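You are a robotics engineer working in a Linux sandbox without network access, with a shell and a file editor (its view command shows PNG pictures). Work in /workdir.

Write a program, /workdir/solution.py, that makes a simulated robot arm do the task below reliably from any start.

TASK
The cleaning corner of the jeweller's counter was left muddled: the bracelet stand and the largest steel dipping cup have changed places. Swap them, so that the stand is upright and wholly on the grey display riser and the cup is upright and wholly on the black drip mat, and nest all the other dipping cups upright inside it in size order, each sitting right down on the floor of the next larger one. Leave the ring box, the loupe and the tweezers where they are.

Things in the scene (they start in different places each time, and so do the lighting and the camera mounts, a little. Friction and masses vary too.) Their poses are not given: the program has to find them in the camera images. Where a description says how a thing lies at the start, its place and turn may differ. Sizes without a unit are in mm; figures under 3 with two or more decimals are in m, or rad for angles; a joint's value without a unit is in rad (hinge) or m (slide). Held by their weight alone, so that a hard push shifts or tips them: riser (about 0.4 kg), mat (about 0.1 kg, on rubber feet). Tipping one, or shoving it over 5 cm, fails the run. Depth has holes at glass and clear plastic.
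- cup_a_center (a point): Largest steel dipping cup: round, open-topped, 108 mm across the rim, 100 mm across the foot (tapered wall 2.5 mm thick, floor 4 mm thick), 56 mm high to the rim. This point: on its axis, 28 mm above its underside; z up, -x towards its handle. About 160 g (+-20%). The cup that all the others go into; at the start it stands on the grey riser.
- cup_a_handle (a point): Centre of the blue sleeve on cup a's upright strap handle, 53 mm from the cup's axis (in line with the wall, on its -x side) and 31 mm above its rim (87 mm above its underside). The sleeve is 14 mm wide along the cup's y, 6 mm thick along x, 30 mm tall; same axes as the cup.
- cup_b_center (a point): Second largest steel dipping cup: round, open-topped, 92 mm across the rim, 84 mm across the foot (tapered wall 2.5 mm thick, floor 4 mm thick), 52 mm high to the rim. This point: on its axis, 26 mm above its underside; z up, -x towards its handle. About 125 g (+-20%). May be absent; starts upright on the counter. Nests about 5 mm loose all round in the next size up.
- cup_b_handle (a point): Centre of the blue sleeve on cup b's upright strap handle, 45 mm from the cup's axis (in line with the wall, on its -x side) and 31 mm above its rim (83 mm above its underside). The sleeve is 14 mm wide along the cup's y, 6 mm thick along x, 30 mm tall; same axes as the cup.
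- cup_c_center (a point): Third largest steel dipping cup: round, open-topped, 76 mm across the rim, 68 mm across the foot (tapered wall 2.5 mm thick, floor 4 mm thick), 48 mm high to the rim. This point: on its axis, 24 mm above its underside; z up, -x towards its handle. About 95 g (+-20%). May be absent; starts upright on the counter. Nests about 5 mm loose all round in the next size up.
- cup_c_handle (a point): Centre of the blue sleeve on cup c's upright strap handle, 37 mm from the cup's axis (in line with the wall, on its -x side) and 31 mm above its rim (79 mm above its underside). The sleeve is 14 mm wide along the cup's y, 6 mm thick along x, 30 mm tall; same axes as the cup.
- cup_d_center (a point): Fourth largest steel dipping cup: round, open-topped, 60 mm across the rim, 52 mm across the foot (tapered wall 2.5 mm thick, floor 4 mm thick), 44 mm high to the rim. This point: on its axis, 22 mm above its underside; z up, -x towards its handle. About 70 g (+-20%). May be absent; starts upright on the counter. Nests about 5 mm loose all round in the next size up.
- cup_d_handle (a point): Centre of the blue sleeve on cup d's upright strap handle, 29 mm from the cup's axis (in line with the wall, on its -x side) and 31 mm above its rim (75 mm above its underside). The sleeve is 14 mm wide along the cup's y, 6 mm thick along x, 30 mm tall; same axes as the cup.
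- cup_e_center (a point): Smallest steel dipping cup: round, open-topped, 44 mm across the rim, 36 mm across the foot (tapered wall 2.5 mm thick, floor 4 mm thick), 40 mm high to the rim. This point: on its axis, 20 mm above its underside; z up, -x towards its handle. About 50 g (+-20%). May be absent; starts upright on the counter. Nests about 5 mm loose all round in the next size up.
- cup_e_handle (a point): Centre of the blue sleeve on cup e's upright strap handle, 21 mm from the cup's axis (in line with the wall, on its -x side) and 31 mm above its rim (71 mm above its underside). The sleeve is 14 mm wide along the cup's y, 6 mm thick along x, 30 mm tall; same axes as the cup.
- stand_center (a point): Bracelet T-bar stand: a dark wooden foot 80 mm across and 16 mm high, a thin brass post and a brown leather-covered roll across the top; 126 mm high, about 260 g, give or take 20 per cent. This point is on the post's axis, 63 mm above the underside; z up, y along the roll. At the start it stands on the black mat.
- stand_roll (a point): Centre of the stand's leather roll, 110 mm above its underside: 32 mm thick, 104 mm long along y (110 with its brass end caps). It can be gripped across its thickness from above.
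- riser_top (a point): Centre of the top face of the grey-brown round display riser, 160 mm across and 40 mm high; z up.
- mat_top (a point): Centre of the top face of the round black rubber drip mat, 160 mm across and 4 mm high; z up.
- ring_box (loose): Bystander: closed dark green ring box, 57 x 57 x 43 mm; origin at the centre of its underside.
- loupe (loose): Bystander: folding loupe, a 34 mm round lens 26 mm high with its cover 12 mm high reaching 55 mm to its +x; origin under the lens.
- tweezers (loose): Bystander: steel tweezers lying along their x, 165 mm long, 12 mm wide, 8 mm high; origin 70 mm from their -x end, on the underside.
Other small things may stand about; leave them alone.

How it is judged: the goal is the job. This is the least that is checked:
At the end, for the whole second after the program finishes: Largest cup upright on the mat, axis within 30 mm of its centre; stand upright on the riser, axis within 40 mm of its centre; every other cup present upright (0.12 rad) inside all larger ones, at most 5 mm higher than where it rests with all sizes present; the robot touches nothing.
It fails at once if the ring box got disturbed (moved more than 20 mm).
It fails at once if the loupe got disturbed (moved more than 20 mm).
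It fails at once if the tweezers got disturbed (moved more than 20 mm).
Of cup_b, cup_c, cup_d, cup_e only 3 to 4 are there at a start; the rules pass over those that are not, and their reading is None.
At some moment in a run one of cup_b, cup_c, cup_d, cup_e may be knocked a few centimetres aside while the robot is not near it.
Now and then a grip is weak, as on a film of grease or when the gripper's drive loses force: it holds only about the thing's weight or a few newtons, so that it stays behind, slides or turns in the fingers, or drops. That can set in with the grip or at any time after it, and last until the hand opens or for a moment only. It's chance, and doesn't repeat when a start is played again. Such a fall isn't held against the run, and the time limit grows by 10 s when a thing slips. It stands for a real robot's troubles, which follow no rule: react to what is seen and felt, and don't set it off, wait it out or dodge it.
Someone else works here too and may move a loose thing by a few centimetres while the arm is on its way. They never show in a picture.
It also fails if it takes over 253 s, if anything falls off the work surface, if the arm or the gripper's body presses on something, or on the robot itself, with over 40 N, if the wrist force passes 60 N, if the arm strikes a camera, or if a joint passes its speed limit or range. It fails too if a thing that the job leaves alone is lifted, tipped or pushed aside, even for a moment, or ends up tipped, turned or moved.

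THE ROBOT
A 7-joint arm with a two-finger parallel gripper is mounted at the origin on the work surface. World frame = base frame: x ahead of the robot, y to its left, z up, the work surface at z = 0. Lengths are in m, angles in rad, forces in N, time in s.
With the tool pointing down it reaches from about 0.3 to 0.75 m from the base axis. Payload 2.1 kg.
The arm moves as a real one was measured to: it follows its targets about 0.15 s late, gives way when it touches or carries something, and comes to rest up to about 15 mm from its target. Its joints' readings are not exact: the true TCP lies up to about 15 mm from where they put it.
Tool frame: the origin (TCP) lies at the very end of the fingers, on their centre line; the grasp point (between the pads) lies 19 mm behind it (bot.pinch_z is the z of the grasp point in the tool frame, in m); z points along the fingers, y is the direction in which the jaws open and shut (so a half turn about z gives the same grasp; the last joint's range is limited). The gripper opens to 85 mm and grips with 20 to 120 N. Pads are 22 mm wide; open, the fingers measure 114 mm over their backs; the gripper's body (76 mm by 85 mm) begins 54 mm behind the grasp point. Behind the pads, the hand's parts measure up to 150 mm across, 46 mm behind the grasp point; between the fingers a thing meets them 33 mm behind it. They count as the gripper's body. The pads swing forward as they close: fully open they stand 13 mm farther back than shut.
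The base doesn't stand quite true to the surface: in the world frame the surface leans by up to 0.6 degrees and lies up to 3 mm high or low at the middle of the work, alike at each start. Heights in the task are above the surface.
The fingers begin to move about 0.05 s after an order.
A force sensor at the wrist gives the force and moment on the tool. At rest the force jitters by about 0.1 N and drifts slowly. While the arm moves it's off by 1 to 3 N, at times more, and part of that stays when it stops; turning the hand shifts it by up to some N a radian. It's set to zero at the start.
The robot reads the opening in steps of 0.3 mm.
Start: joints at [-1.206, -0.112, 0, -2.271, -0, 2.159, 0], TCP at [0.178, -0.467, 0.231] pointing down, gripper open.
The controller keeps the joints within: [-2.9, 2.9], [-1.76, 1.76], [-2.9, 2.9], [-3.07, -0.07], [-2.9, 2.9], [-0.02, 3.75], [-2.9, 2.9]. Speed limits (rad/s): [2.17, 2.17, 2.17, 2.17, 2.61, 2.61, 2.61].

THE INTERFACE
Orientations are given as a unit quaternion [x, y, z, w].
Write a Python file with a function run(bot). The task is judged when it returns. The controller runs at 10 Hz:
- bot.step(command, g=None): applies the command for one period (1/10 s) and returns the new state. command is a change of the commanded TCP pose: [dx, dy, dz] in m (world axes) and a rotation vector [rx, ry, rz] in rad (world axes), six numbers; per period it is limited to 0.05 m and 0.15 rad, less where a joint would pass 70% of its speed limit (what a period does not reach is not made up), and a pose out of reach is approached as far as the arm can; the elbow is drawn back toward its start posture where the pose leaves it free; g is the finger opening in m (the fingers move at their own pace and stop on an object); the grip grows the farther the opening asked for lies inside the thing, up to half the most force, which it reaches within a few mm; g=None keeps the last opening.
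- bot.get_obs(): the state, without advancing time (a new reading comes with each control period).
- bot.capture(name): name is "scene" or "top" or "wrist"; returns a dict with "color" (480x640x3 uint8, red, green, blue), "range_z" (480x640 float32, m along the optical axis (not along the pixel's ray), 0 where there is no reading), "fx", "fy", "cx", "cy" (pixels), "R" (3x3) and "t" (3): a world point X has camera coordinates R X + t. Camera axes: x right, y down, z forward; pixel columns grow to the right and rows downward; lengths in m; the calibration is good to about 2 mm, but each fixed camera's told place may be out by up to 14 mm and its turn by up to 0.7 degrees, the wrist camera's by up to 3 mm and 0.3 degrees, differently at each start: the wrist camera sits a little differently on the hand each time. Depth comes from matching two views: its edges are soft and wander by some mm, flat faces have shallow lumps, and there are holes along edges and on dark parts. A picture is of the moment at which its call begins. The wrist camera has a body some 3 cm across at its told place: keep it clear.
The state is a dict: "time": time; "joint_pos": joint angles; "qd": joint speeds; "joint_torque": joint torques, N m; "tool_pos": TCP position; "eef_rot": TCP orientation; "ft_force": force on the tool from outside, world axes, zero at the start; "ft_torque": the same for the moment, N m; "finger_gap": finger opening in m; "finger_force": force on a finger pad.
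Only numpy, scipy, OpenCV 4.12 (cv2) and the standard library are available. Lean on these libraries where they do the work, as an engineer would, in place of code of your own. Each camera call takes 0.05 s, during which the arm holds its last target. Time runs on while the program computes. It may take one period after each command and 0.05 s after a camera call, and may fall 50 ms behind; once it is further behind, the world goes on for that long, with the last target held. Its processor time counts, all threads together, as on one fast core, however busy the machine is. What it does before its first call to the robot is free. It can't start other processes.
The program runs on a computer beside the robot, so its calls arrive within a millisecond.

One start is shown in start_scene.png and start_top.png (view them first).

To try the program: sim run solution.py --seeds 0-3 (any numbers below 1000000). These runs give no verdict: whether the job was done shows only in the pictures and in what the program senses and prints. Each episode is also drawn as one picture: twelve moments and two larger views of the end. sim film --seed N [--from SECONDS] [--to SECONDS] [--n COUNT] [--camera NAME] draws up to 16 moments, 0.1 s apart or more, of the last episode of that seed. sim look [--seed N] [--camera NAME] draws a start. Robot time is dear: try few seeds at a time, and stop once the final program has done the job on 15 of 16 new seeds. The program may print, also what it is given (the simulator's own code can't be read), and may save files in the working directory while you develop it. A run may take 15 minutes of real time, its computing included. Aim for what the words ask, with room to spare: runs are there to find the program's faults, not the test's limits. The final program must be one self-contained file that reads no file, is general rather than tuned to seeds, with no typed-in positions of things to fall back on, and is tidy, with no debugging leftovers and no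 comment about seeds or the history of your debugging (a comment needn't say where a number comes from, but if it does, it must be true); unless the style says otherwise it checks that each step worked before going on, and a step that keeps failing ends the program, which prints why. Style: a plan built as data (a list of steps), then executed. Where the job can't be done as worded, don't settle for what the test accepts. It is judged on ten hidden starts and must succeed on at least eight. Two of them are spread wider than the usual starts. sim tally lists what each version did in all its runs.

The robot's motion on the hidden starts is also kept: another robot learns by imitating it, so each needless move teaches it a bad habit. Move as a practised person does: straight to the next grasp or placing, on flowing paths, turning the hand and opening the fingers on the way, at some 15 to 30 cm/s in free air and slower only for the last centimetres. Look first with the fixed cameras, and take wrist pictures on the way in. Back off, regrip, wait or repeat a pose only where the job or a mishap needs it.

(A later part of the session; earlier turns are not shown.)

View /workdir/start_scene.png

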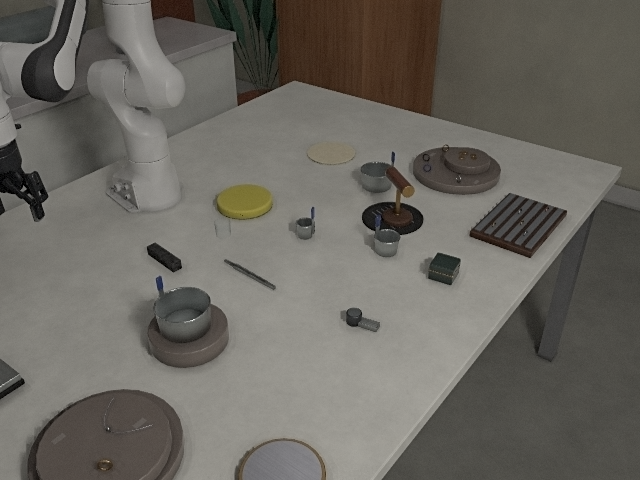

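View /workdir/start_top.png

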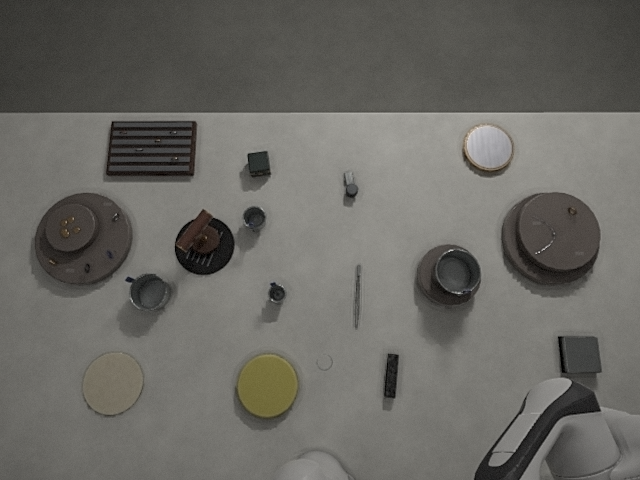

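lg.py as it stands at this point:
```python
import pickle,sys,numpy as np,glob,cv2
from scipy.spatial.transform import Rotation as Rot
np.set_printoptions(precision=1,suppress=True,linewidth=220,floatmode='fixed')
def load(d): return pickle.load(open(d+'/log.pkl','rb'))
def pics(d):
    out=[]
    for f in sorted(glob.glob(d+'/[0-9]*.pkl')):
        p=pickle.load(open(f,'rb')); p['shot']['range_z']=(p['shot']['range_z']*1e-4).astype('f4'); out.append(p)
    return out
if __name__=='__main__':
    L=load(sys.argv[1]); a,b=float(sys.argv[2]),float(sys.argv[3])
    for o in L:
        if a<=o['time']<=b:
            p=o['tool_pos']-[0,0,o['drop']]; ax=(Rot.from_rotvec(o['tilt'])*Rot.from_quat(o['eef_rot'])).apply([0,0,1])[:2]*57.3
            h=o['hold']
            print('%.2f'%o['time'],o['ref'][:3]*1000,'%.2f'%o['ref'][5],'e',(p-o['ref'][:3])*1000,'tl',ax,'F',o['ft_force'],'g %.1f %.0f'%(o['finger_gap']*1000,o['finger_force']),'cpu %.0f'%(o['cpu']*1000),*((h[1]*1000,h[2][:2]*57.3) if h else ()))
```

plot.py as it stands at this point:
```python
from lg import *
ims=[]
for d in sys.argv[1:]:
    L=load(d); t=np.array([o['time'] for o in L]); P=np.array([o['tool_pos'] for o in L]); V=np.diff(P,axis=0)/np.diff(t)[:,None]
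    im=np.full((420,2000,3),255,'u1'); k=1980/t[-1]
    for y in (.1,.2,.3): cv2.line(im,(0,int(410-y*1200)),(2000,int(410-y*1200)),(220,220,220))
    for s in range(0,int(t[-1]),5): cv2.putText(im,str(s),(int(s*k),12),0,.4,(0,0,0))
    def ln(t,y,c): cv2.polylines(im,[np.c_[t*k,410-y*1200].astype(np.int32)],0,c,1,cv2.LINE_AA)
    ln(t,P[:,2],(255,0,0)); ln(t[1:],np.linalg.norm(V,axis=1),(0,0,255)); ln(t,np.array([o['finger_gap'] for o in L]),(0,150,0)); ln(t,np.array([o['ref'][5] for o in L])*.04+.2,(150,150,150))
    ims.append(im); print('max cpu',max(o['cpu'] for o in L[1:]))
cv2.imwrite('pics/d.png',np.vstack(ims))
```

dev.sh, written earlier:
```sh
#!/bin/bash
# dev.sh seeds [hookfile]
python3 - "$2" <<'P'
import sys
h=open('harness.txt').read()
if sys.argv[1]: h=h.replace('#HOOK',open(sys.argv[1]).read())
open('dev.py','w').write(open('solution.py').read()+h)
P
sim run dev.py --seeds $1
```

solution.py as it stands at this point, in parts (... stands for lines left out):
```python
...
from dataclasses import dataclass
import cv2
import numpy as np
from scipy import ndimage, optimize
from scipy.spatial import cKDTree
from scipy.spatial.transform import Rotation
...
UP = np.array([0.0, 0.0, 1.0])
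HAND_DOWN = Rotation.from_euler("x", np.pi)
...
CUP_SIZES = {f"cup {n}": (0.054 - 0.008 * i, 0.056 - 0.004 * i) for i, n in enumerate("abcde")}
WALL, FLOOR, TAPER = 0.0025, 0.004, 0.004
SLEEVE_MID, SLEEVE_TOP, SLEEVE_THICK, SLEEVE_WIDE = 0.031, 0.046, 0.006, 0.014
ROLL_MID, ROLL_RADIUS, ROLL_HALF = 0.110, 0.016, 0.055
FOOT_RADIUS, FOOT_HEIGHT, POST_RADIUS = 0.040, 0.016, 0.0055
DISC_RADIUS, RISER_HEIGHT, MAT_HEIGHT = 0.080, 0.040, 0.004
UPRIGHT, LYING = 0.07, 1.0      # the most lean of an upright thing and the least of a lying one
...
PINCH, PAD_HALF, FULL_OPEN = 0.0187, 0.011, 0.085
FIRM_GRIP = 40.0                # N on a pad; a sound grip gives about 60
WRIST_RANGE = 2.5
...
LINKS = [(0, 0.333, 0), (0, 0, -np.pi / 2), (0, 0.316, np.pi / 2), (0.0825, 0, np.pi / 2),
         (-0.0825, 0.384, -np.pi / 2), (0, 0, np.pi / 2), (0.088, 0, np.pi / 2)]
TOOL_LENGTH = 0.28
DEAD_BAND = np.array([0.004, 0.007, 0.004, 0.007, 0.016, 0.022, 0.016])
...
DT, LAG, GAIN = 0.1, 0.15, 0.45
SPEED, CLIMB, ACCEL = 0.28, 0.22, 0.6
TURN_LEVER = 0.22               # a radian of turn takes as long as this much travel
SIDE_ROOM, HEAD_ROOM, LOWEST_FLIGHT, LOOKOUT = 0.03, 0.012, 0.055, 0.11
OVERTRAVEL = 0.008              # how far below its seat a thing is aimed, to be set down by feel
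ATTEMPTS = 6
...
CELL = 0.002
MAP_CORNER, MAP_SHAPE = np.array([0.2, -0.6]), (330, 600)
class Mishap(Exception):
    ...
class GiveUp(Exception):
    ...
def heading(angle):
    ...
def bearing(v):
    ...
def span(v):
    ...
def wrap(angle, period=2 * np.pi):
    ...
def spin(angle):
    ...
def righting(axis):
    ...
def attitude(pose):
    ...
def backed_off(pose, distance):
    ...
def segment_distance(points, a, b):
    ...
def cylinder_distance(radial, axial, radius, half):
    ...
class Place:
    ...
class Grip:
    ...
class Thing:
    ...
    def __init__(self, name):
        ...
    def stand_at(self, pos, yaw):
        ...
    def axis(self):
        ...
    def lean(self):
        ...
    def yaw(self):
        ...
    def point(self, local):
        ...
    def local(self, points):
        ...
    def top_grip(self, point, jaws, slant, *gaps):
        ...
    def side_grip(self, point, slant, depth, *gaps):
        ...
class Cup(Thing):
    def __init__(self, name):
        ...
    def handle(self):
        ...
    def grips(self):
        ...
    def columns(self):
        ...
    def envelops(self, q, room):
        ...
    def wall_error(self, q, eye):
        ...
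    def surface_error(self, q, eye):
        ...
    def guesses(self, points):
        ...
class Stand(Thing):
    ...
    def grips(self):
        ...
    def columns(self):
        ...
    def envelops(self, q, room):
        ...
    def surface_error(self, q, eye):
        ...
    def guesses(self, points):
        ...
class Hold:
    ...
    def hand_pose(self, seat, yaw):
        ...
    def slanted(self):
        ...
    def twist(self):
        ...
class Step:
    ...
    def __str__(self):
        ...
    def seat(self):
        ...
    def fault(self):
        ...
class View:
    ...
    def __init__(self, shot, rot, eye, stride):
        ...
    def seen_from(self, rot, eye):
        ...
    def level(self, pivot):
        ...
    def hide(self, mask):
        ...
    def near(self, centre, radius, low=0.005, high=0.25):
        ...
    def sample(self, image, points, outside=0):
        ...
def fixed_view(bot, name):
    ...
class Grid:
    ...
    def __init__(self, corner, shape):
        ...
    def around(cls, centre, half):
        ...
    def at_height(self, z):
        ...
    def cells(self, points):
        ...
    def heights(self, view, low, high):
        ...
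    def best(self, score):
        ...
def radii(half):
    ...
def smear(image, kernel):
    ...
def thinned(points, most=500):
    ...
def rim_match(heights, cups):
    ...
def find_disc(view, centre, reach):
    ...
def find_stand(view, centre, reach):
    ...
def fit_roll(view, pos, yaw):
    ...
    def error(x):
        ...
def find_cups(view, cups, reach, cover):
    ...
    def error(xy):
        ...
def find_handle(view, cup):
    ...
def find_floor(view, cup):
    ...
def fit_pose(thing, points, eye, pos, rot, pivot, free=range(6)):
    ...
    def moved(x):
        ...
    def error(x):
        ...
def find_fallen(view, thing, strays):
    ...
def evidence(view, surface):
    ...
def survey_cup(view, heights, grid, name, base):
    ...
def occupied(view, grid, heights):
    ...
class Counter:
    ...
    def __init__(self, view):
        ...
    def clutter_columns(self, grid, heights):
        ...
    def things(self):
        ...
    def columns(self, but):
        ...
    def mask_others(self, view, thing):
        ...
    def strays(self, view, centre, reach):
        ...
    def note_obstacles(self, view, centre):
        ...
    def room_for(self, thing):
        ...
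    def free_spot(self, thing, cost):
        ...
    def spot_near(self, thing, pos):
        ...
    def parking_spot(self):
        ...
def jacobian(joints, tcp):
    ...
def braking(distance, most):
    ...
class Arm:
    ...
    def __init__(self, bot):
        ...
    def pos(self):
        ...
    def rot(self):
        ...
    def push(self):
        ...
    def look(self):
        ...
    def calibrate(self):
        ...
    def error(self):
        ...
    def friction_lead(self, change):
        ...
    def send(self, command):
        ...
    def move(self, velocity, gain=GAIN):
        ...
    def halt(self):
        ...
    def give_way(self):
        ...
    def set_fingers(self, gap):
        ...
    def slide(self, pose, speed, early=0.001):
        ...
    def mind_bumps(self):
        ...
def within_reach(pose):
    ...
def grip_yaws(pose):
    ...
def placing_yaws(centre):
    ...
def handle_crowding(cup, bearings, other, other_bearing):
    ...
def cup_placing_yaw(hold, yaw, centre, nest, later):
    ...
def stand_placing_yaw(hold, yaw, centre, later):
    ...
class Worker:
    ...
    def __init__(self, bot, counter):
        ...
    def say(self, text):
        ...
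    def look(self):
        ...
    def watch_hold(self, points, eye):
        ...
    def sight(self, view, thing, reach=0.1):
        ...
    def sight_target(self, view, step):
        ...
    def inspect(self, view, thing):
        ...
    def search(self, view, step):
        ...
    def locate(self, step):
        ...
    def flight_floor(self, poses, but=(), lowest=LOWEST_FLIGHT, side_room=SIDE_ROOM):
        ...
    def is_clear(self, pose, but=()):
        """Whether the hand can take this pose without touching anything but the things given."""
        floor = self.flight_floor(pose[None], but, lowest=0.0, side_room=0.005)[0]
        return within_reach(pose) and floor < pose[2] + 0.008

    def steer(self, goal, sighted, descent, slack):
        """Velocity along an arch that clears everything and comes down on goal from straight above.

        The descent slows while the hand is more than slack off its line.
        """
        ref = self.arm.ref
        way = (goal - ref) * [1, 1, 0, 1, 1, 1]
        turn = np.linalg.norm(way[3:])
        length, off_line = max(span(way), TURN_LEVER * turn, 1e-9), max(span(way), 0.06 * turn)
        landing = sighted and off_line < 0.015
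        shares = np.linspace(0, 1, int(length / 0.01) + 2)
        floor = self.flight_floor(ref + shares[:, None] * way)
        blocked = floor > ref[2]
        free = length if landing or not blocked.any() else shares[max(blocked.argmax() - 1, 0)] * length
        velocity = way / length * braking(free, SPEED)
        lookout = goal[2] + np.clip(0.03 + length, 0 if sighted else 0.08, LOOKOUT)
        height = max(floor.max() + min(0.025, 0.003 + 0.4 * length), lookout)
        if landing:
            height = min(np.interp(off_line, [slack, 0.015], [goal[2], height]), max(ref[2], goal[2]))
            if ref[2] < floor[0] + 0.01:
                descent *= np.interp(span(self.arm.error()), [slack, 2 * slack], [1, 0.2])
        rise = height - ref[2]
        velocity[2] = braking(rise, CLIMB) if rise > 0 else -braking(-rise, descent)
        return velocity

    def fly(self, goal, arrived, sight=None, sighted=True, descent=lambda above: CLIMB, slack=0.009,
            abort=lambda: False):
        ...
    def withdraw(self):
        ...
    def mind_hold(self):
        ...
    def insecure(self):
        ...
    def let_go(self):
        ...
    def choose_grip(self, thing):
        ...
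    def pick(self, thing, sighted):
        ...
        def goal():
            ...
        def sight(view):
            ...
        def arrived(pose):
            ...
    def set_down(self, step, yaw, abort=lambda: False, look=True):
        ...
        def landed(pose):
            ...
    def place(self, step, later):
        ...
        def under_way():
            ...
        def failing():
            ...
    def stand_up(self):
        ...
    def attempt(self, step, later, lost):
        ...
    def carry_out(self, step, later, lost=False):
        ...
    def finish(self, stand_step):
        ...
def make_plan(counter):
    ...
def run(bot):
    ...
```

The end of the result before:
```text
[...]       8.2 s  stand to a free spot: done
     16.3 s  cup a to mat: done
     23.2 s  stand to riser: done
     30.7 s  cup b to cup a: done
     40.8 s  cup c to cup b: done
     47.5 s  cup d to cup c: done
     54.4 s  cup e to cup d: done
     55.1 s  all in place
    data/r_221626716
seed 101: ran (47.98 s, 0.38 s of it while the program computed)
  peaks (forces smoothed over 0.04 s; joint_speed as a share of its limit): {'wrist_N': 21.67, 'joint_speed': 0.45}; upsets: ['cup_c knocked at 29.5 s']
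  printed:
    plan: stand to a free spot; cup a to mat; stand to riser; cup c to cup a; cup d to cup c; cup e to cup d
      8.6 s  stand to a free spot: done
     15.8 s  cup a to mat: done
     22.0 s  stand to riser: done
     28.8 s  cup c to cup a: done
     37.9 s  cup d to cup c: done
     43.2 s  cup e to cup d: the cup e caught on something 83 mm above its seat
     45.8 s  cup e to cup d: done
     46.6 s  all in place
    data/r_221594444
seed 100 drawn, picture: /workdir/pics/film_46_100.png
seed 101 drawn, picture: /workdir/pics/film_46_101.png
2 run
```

```bash
cd /workdir && python3 lg.py data/r_221594444 40.3 46; python3 plot.py data/r_221626716 data/r_221594444
```

View /workdir/pics/film_46_101.png

View /workdir/pics/d.png

```text
40.38 [676.3 160.3  52.9] -1.53 e [2.7 2.8 1.6] tl [-0.1  0.5] F [-0.1 -0.3 -0.1] g 36.1 0 cpu 1
40.48 [676.3 160.3  52.6] -1.53 e [1.8 2.2 0.2] tl [-0.1  0.4] F [-0.1 -0.0 -0.7] g 36.1 0 cpu 3
40.58 [676.3 160.3  52.4] -1.53 e [ 1.3  1.9 -0.7] tl [-0.1  0.4] F [-0.4  0.1  0.2] g 30.0 0 cpu 1
40.67 [676.3 160.3  52.3] -1.53 e [ 1.2  1.7 -1.0] tl [-0.0  0.4] F [-0.3 -0.1 -0.1] g 15.2 0 cpu 0
40.77 [676.3 160.3  52.3] -1.53 e [ 1.5  1.8 -0.8] tl [0.0 0.4] F [-0.3  0.7  0.0] g 5.1 62 cpu 0
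40.88 [676.3 160.3  52.3] -1.53 e [ 1.6  1.8 -0.8] tl [0.1 0.4] F [-0.5  0.0  0.1] g 5.1 62 cpu 0
40.98 [676.3 160.3  52.3] -1.53 e [ 1.6  1.7 -0.7] tl [0.1 0.4] F [-0.1 -0.1  0.1] g 5.1 62 cpu 1 [ 1.7 21.0 51.5] [0.0 0.0]
41.08 [676.3 160.3  58.3] -1.53 e [ 2.2  1.8 -4.7] tl [0.2 0.4] F [-0.1 -0.0 -1.6] g 5.1 62 cpu 2 [ 1.7 21.0 51.5] [0.0 0.0]
41.17 [676.3 160.3  70.3] -1.53 e [ 2.7  1.9 -7.7] tl [0.3 0.4] F [ 0.6 -0.9 -2.3] g 5.1 62 cpu 0 [ 1.7 21.0 51.5] [0.0 0.0]
41.33 [676.3 160.3  88.3] -1.53 e [ 2.2  1.9 -0.6] tl [0.5 0.3] F [-0.8  0.4  1.3] g 5.1 62 cpu 20 [-0.3 21.0 51.2] [0.1 0.0]
41.42 [676.3 160.3 110.3] -1.53 e [ 0.4  1.4 -5.0] tl [0.4 0.3] F [-1.1 -1.0 -0.6] g 5.1 62 cpu 0 [-0.3 21.0 51.2] [0.1 0.0]
41.52 [672.0 161.0 132.3] -1.51 e [-0.3  0.4 -9.1] tl [-0.1  0.1] F [-0.7 -0.9 -0.2] g 5.1 62 cpu 2 [-0.3 21.0 51.2] [0.1 0.0]
41.67 [664.7 162.2 150.3] -1.48 e [-2.2 -1.1 -3.6] tl [-0.6 -0.3] F [-0.3  0.1  0.6] g 5.1 62 cpu 20 [-0.3 21.0 51.2] [0.1 0.0]
41.77 [660.4 162.8 164.5] -1.46 e [-2.1 -3.5 -8.0] tl [-0.7 -0.7] F [-0.5 -0.8 -0.4] g 5.1 62 cpu 1 [-0.3 21.0 51.2] [0.1 0.0]
41.88 [656.0 163.5 175.2] -1.44 e [-0.2 -5.2 -8.4] tl [-0.5 -0.8] F [-0.5 -0.4 -0.8] g 5.1 62 cpu 0 [-0.3 21.0 51.2] [0.1 0.0]
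42.02 [647.3 164.9 182.8] -1.40 e [ 2.8 -4.6 -1.7] tl [ 0.1 -0.7] F [-0.3  1.0  0.4] g 5.1 62 cpu 20 [-0.3 21.0 51.2] [0.1 0.0]
42.12 [634.2 166.9 187.9] -1.35 e [ 9.6 -3.9 -0.9] tl [ 0.2 -0.6] F [ 0.9 -0.7 -0.7] g 5.1 62 cpu 2 [-0.3 21.0 51.2] [0.1 0.0]
42.23 [616.8 169.6 191.0] -1.27 e [15.9 -2.1  0.6] tl [ 0.2 -0.4] F [0.1 0.4 1.2] g 5.1 62 cpu 0 [-0.3 21.0 51.2] [0.1 0.0]
42.38 [598.3 172.5 192.7] -1.19 e [9.3 0.6 2.2] tl [-0.0 -0.2] F [-0.3  1.0 -0.6] g 5.1 62 cpu 20 [-0.3 21.0 51.2] [0.1 0.0]
42.48 [583.5 174.9 192.0] -1.13 e [ 9.5 -1.2  2.8] tl [ 0.0 -0.2] F [-1.0 -0.1  0.3] g 5.1 62 cpu 0 [-0.3 21.0 51.2] [0.1 0.0]
42.58 [572.3 176.7 188.9] -1.08 e [ 6.0 -2.7  2.7] tl [ 0.0 -0.1] F [-0.4 -0.4 -0.9] g 5.1 62 cpu 2 [-0.3 21.0 51.2] [0.1 0.0]
42.73 [564.1 178.1 185.1] -1.04 e [-2.1 -3.5  0.9] tl [ 0.2 -0.2] F [-0.8  0.7 -0.7] g 5.1 62 cpu 20 [-0.3 21.0 51.2] [0.1 0.0]
42.83 [558.7 179.4 175.4] -1.02 e [-1.9 -4.4  5.2] tl [ 0.4 -0.1] F [-0.2  0.1  1.4] g 5.1 62 cpu 0 [-0.3 21.0 51.2] [0.1 0.0]
42.92 [555.4 180.2 159.7] -1.00 e [-5.7 -4.6  7.4] tl [ 0.2 -0.1] F [ 0.8 -0.2  1.6] g 5.1 62 cpu 2 [-0.3 21.0 51.2] [0.1 0.0]
43.08 [553.5 180.7 146.2] -1.00 e [-8.5 -2.8  4.6] tl [ 0.0 -0.1] F [-0.8 -0.5 20.9] g 5.1 66 cpu 20 [-0.3 21.0 51.2] [0.1 0.0]
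43.17 [552.4 181.4 139.2] -0.99 e [-6.0 -2.1  9.4] tl [0.4 0.1] F [ 0.0  0.3 -0.1] g 5.1 62 cpu 0 [-0.3 21.0 51.2] [0.1 0.0]
43.27 [552.4 181.4 150.8] -0.99 e [-7.1 -1.0 -8.5] tl [0.1 0.1] F [-0.8  0.0 -2.4] g 5.1 62 cpu 0 [-0.3 21.0 51.2] [0.1 0.0]
43.38 [552.4 181.4 156.8] -0.99 e [-2.7  0.8 -9.3] tl [0.6 0.2] F [-1.5 -0.6 -2.9] g 5.1 62 cpu 0 [-0.3 21.0 51.2] [0.1 0.0]
43.48 [552.4 181.4 163.4] -0.99 e [ 4.0  2.7 -2.5] tl [1.2 0.4] F [-0.3  0.3  0.0] g 5.1 62 cpu 1 [-0.3 21.0 51.2] [0.1 0.0]
43.62 [552.4 181.4 167.7] -0.99 e [5.7 3.8 8.4] tl [1.1 0.6] F [-0.4 -0.5  0.9] g 5.1 62 cpu 16 [-0.3 21.0 51.2] [0.1 0.0]
43.73 [552.1 181.7 165.9] -0.99 e [ 5.1  3.4 10.2] tl [1.0 0.6] F [ 0.2 -0.3  0.7] g 5.1 62 cpu 0 [-0.3 21.0 51.2] [0.1 0.0]
43.83 [551.9 181.8 158.2] -0.99 e [-1.4  1.0  8.4] tl [-0.1  0.2] F [-1.2 -0.4  0.6] g 5.1 62 cpu 0 [-0.3 21.0 51.2] [0.1 0.0]
43.98 [551.8 181.9 144.9] -0.99 e [-8.4 -1.7 -3.2] tl [-1.4 -0.0] F [-2.5 -0.4 -2.4] g 5.1 62 cpu 20 [-0.3 21.0 51.2] [0.1 0.0]
44.08 [551.8 181.8 129.4] -0.99 e [-7.2 -1.5 -0.5] tl [-1.4  0.0] F [-0.5 -1.1 -0.6] g 5.1 62 cpu 0 [-0.3 21.0 51.2] [0.1 0.0]
44.17 [551.7 181.8 123.7] -0.99 e [-4.4 -0.5 -4.1] tl [-1.1  0.2] F [ 0.5  0.3 -1.5] g 5.1 62 cpu 1 [-0.3 21.0 51.2] [0.1 0.0]
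44.33 [551.7 181.8 115.8] -0.99 e [-1.0  1.0 -2.1] tl [-0.5  0.3] F [-0.5  0.5 -0.4] g 5.1 62 cpu 20 [-0.3 21.0 51.2] [0.1 0.0]
44.42 [552.1 181.5 103.8] -0.99 e [-0.5  1.2  6.3] tl [-0.3  0.3] F [-0.0  0.7  1.4] g 5.1 62 cpu 1 [-0.3 21.0 51.2] [0.1 0.0]
44.52 [552.3 181.4  93.3] -0.99 e [-1.0 -0.2  8.1] tl [-0.2  0.3] F [-0.5  0.3  0.1] g 5.1 62 cpu 0 [-0.3 21.0 51.2] [0.1 0.0]
44.62 [552.4 181.4  84.8] -0.99 e [-1.5 -1.4  5.0] tl [-0.2  0.1] F [ 0.4 -0.4 -0.2] g 5.1 62 cpu 1 [-0.3 21.0 51.2] [0.1 0.0]
44.73 [552.5 181.3  78.5] -0.99 e [-1.0 -1.6  1.3] tl [-0.1  0.0] F [-0.3 -0.3 -0.7] g 5.1 62 cpu 2 [-0.3 21.0 51.2] [0.1 0.0]
44.83 [552.5 181.3  73.7] -0.99 e [-0.2 -1.0 -0.7] tl [-0.0 -0.0] F [ 0.4 -0.2 -1.5] g 5.1 62 cpu 0 [-0.3 21.0 51.2] [0.1 0.0]
44.92 [552.5 181.3  70.1] -0.99 e [ 0.3 -0.3 -0.4] tl [ 0.1 -0.0] F [-0.2  0.5 -0.9] g 5.1 62 cpu 2 [-0.3 21.0 51.2] [0.1 0.0]
45.02 [552.5 181.3  67.1] -0.99 e [0.7 0.0 1.5] tl [ 0.2 -0.0] F [-0.4  0.3 -0.7] g 5.1 62 cpu 0 [-0.3 21.0 51.2] [0.1 0.0]
45.12 [552.5 181.3  64.1] -0.99 e [0.8 0.0 3.5] tl [ 0.2 -0.1] F [-0.4  0.0  4.4] g 5.1 63 cpu 0 [-0.3 21.0 51.2] [0.1 0.0]
45.23 [552.5 181.3  61.8] -0.99 e [1.0 0.1 5.9] tl [ 0.3 -0.1] F [-1.0 -0.1  3.8] g 5.1 62 cpu 0 [-0.3 21.0 51.2] [0.1 0.0]
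45.33 [552.5 181.3  67.7] -0.99 e [1.1 0.2 0.1] tl [ 0.3 -0.1] F [-1.0 -0.1 -0.1] g 10.9 0 cpu 0
45.42 [552.5 181.3  67.7] -0.99 e [1.1 0.1 0.1] tl [ 0.3 -0.1] F [-0.6  0.3 -0.2] g 21.8 0 cpu 0
45.52 [552.5 181.3  67.7] -0.99 e [1.2 0.0 0.1] tl [ 0.3 -0.1] F [-0.7  0.0 -0.3] g 22.1 0 cpu 0
45.62 [552.5 181.3  73.7] -0.99 e [ 2.3  0.5 -4.4] tl [ 0.5 -0.1] F [-1.2 -0.2 -0.9] g 22.1 0 cpu 0
45.73 [552.5 181.4  85.7] -0.99 e [ 4.9  1.1 -8.5] tl [ 0.7 -0.1] F [-0.5  0.8 -2.4] g 22.1 0 cpu 1
45.83 [552.5 181.4 101.6] -0.99 e [ 8.7  1.9 -7.9] tl [ 1.0 -0.1] F [ 0.9 -0.3 -0.4] g 22.1 0 cpu 0
45.98 [552.5 181.4 113.9] -0.99 e [9.8 1.8 7.6] tl [ 1.3 -0.2] F [-0.4  0.6  1.3] g 22.1 0 cpu 8
max cpu 0.0279986430000001
max cpu 0.020010901000000025
```

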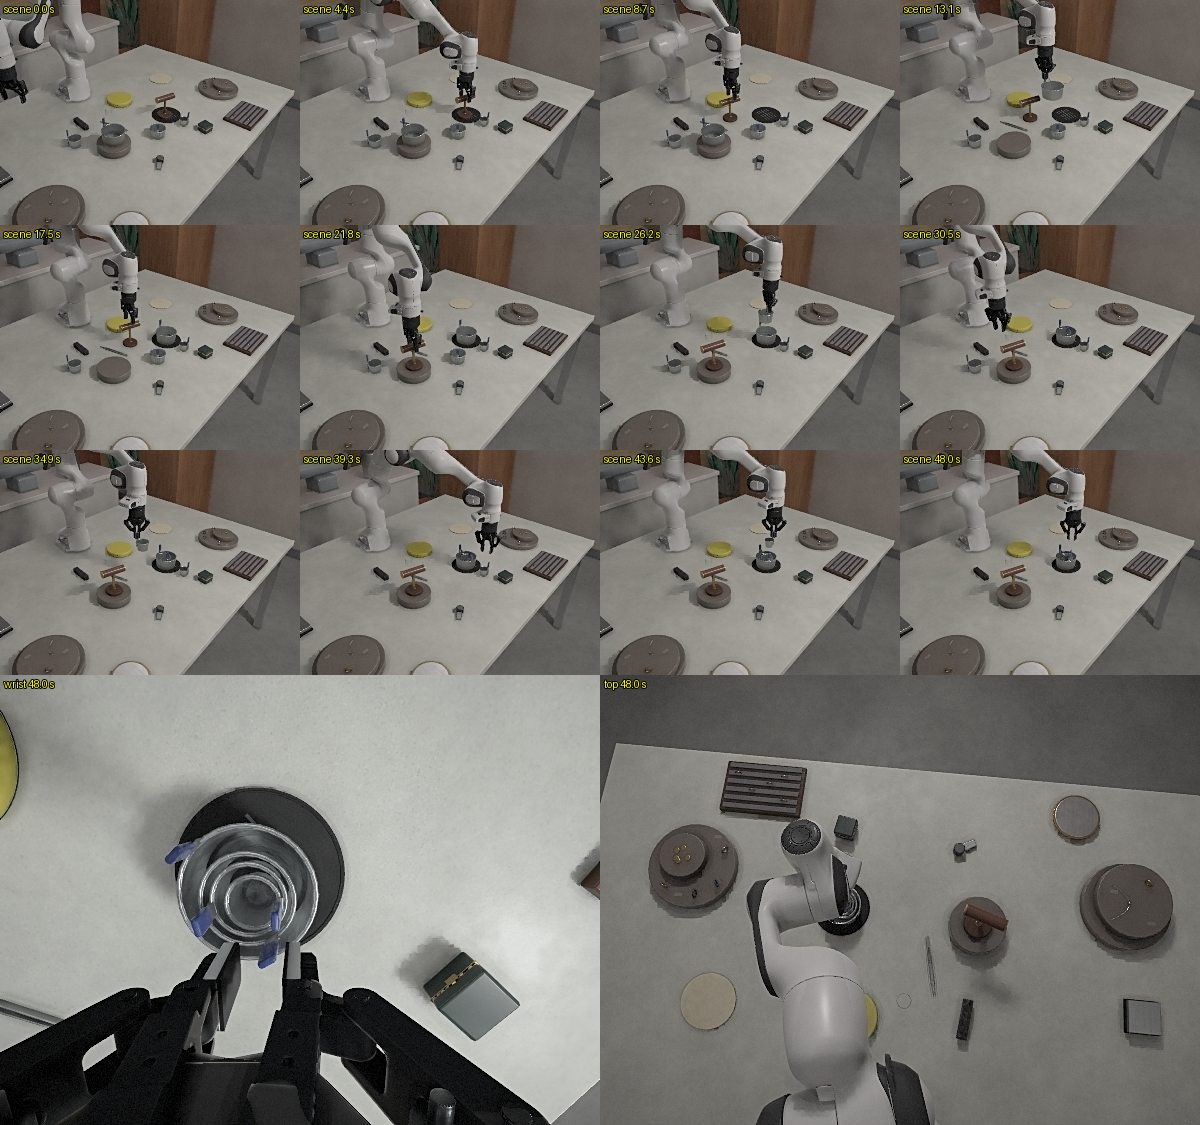

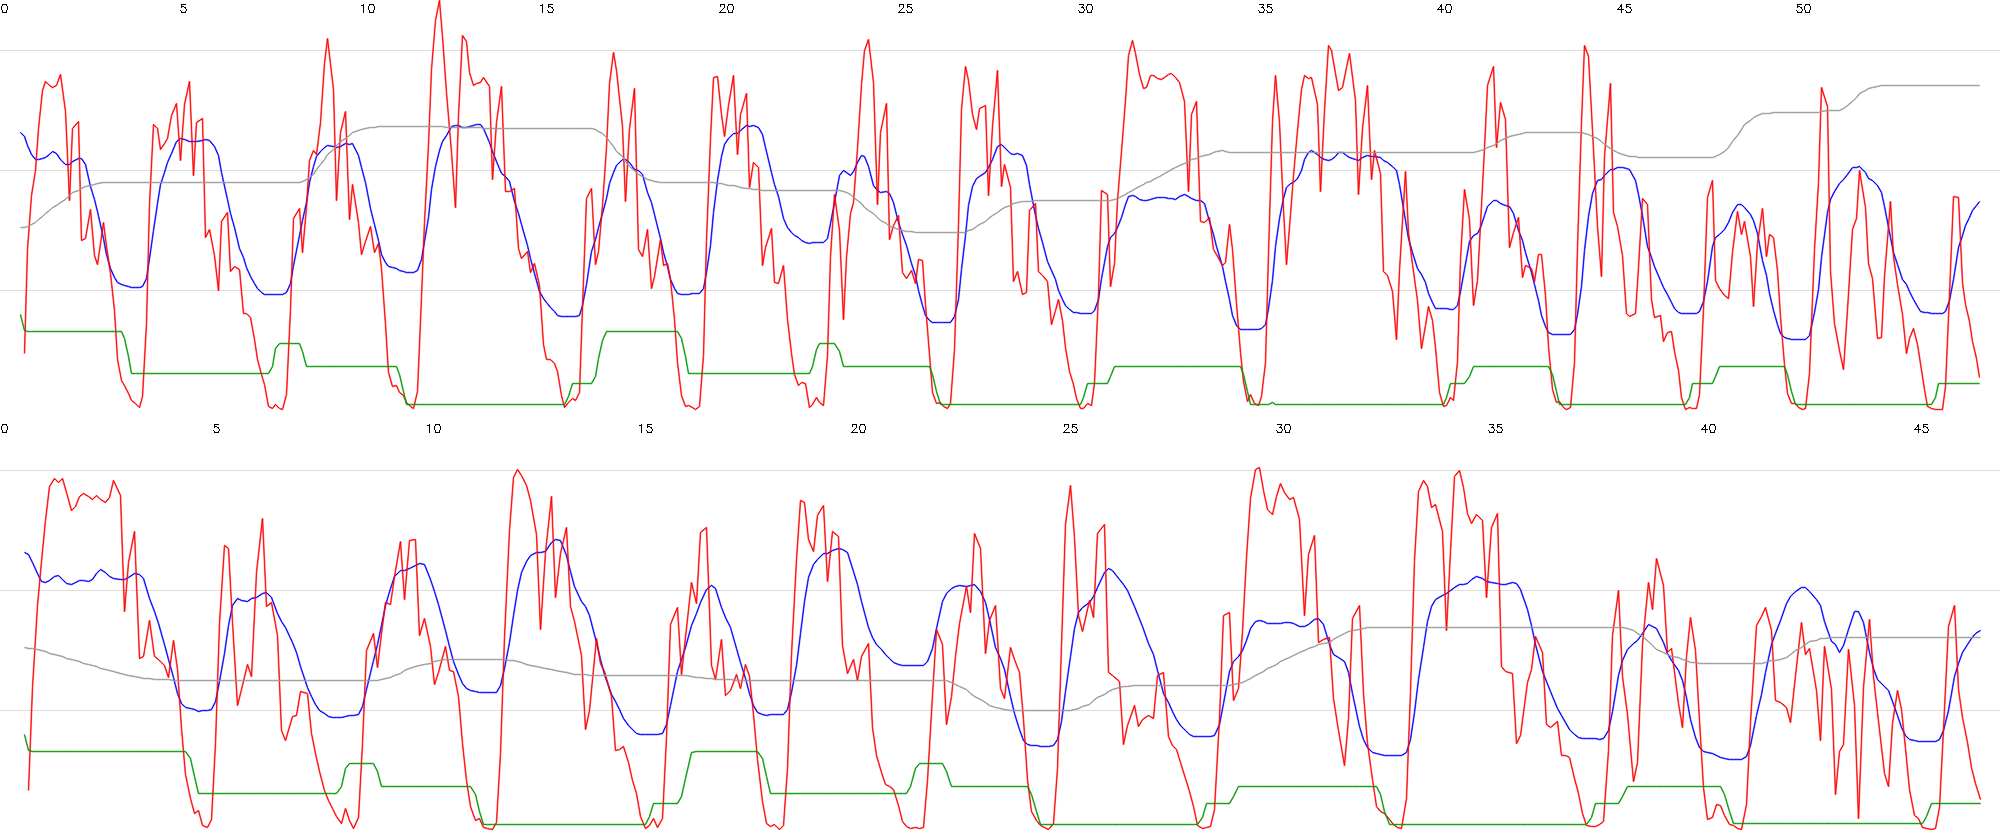

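```bash
cd /workdir && cat harness.txt | head -60; cat shots.py
```

```text

# ---- dev harness
import pickle as _p, time as _t, os as _os
_run = run
class _Bot:
    def __init__(s,b): s.b=b; s.log=[]; s.pics=[]; s.pinch_z=b.pinch_z; s.t=_t.process_time(); s.cpu=0
    def get_obs(s): return s.b.get_obs()
    def step(s,c,g=None):
        cpu=_t.process_time()-s.t
        w=_W[0] if _W else None
        g=_hook(s,w,g)
        o=s.b.step(c,g)
        s.log.append(dict(o,cmd=np.array(c),g=g,cpu=cpu,ref=w.arm.ref.copy() if w else None,drop=w.arm.drop if w else 0,tilt=w.arm.tilt.as_rotvec() if w else 0,hold=(w.hold.thing.name,w.hold.pos.copy(),w.hold.rot.apply(UP),w.hold.rot) if w and w.hold else None))
        s.t=_t.process_time(); return o
    def capture(s,n):
        o=s.b.get_obs(); c=s.b.capture(n); w=_W[0] if _W else None
        s.pics.append(dict(name=n,shot=c,obs=o,state=(w.arm.tilt,w.arm.drop,w.arm.mount) if w else None,things=[(t.name,t.pos.copy(),t.rot) for t in w.counter.things()] if w else None,hold=(w.hold.thing.name,w.hold.pos.copy(),w.hold.rot.apply(UP),w.hold.rot) if w and w.hold else None)); s.t=_t.process_time(); return c
_W=[]
_init=Worker.__init__
def _i(self,*a): _init(self,*a); _W[:]=[self]
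Worker.__init__=_i
def _hook(s,w,g): return g
#HOOK
def run(bot):
    b=_Bot(bot)
    try: _run(b)
    finally:
        f='data/r_%d'%(_t.time()*1000%1e9); print(f); _os.mkdir(f)
        _p.dump(b.log,open(f+'/log.pkl','wb'))
        for i,p in enumerate(b.pics):
            p['shot']['range_z']=(p['shot']['range_z']*1e4).clip(0,65535).astype('u2')
            _p.dump(p,open(f+'/%03d.pkl'%i,'wb'))
from replay import *
# dir name t1 t2 ...
P=pics(sys.argv[1]); ims=[]
for t in map(float,sys.argv[3:]):
    i=min(range(2,len(P)),key=lambda i:abs(P[i]['obs']['time']-t)+9*(P[i]['name']!='wrist')); w,T=worker_at(P,i); w.hold=None; im=draw(w.look(),T[sys.argv[2]]); cv2.putText(im,'%.1f'%P[i]['obs']['time'],(5,20),0,.7,(0,255,255)); ims.append(im)
while len(ims)%3: ims.append(ims[0]*0)
cv2.imwrite('pics/d.png',np.vstack([np.hstack(ims[i:i+3]) for i in range(0,len(ims),3)]))
```

```bash
cd /workdir && cat replay.py; cat > t5.py <<'P'
from replay import *
import solution as S
for d in sys.argv[1:]:
    P=pics(d); print(d)
    last=None
    for i,p in enumerate(P):
        if p['name']!='wrist' or not p['things']: continue
        T=dict((n,q) for n,q,r in p['things']); a=T['cup a']
        if a[2]>0.02 or span(a[:2]-T['stand'][:2])<0.01: continue
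        if span(p['obs']['tool_pos']-a)>0.12: continue
        w,_=worker_at(P,i); w.hold=None
        m=S.find_disc(w.look(),np.r_[a[:2],0.004],0.07)
        print('%.1f'%p['obs']['time'],a[:2]*1000,None if m is None else (a-m)[:2]*1000)
P
python3 t5.py data/r_221594444 | awk 'NR%3==1'
```

```text
from lg import *
import solution as S, time
class B:
    def __init__(s,p): s.p=p
    def capture(s,n): return s.p['shot']
    def get_obs(s): return s.p['obs']
def worker_at(P,i):
    C=S.Counter(S.fixed_view(B(P[0]),'top')); p=P[i]; w=S.Worker(B(P[1]),C); w.arm=S.Arm(B(p)); a=w.arm; a.tilt,a.drop,a.mount=p['state']; a.ref[:3]=a.pos()
    T={t.name:t for t in C.things()}
    for n,pos,rot in p['things']: T[n].pos,T[n].rot=pos.copy(),rot
    C.nest=[c for c in C.cups if S.span(c.pos-C.mat.pos)<.04 and c.pos[2]<.025]
    if p['hold']: w.hold=S.Hold(T[p['hold'][0]],None,p['hold'][1],p['hold'][3],None)
    return w,T
def draw(v,t):
    im=v.shot['color'][...,::-1].copy()
    lat=np.mgrid[-0.056:0.057:0.003, -0.056:0.057:0.003, 0:0.127:0.003].reshape(3, -1).T
    q=lat[abs(t.surface_error(lat,-S.UP))<.0006][::3]
    if isinstance(t,S.Cup): q=np.vstack([q,[[t.arm,0,t.height+z] for z in np.linspace(0,.046,30)]])
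    p=v.rot.inv().apply(t.point(q)-v.eye); uv=p[:,:2]/p[:,2:]*v.shot['fx']+[v.shot['cx'],v.shot['cy']]
    for u in uv: cv2.circle(im,(int(u[0]),int(u[1])),1,(0,0,255))
    return im
data/r_221594444
Traceback (most recent call last):
  File "/workdir/t5.py", line 9, in <module>
    if a[2]>0.02 or span(a[:2]-T['stand'][:2])<0.01: continue
                    ^^^^
NameError: name 'span' is not defined
```

```bash
cd /workdir && sed -i 's/^import solution as S/import solution as S; span=S.span/' t5.py && python3 t5.py data/r_221594444 data/r_221626716| awk 'NR%3==1'
```

```text
data/r_221594444
16.5 [530.7 176.1] [ 1.0 -1.0]
26.9 [530.3 172.4] [ 1.0 -5.0]
35.4 [526.2 171.3] [-1.0 -5.0]
36.5 [529.3 172.9] [-1.0 -5.0]
38.6 [529.0 174.0] [-1.0 -3.0]
42.6 [528.7 170.6] [-1.0 -5.0]
43.8 [529.1 172.4] [-1.0 -5.0]
46.6 [529.8 171.7] [ 1.0 -5.0]
27.6 [ 558.9 -261.9] [1.0 7.0]
28.7 [ 556.5 -263.2] [1.0 1.0]
38.3 [ 557.2 -261.7] [-1.0  5.0]
39.3 [ 556.1 -263.7] [-1.0  1.0]
45.0 [ 558.5 -261.2] [1.0 5.0]
46.1 [ 557.7 -263.0] [-1.0  1.0]
48.2 [ 558.1 -262.5] [1.0 1.0]
52.1 [ 556.0 -263.3] [-1.0  1.0]
54.4 [ 557.8 -263.4] [-1.0  1.0]
```

```bash
cd /workdir && python3 - <<'P'
s=open('solution.py').read()
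def rep(a,b):
    global s
    assert s.count(a)==1,a
    s=s.replace(a,b)
rep('''            if ref[2] < floor[0] + 0.01:
                descent *= np.interp(span(self.arm.error()), [slack, 2 * slack], [1, 0.2])
''','''            astray = max(span(self.arm.error()), span(goal[:3] - self.arm.pos()))
            descent = max(braking(ref[2] - floor[0], descent),
                          descent * np.interp(astray, [slack, 1.6 * slack], [1, 0.12]))
''')
rep('''        The descent slows while the hand is more than slack off its line.
''','''        Before the hand dips among things, its descent slows while it is more than slack off its line.
''')
open('solution.py','w').write(s)
P
./dev.sh 101-103 2>&1 | cut -c1-250 | tee out.txt; python3 plot.py $(grep -o 'data/r_[0-9]*' out.txt)
```

View /workdir/pics/d.png

```text
seed 101: ran (49.93 s, 0.33 s of it while the program computed)
  peaks (forces smoothed over 0.04 s; joint_speed as a share of its limit): {'wrist_N': 10.12, 'joint_speed': 0.45}; upsets: ['cup_c knocked at 32.0 s']
  printed:
    plan: stand to a free spot; cup a to mat; stand to riser; cup c to cup a; cup d to cup c; cup e to cup d
      8.7 s  stand to a free spot: done
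     16.2 s  cup a to mat: done
     22.6 s  stand to riser: done
     26.5 s  cup c to cup a: the grip on the cup c was failing, so it was set down
     31.2 s  cup c to cup a: done
     40.6 s  cup d to cup c: done
     47.8 s  cup e to cup d: done
     48.5 s  all in place
    data/r_221771864
seed 102: ran (50.8 s, 0.45 s of it while the program computed)
  peaks (forces smoothed over 0.04 s; joint_speed as a share of its limit): {'wrist_N': 7.17, 'joint_speed': 0.56}; upsets: ['cup_b was moved 26 mm at 1.3 s', 'cup_d knocked at 9.7 s']
  printed:
    plan: stand to a free spot; cup a to mat; stand to riser; cup b to cup a; cup d to cup b; cup e to cup d
      8.6 s  stand to a free spot: done
     15.9 s  cup a to mat: done
     22.3 s  stand to riser: done
     31.3 s  cup b to cup a: done
     39.8 s  cup d to cup b: done
     48.5 s  cup e to cup d: done
     49.3 s  all in place
    data/r_221767943
seed 103: ran (53.57 s, 0.37 s of it while the program computed)
  peaks (forces smoothed over 0.04 s; joint_speed as a share of its limit): {'wrist_N': 7.57, 'joint_speed': 0.59}; upsets: ['cup_c was moved 18 mm at 3.6 s', 'cup_d knocked at 21.0 s']
  printed:
    plan: stand to a free spot; cup a to mat; stand to riser; cup c to cup a; cup d to cup c; cup e to cup d
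     10.6 s  stand to a free spot: done
     19.6 s  cup a to mat: done
     26.7 s  stand to riser: done
     35.6 s  cup c to cup a: done
     44.3 s  cup d to cup c: done
     51.4 s  cup e to cup d: done
     52.1 s  all in place
    data/r_221770379
seed 101 drawn, picture: /workdir/pics/film_49_101.png
seed 102 drawn, picture: /workdir/pics/film_49_102.png
seed 103 drawn, picture: /workdir/pics/film_49_103.png
3 run
max cpu 0.031900700000000004
max cpu 0.023999826999999918
max cpu 0.023950596999999796
```

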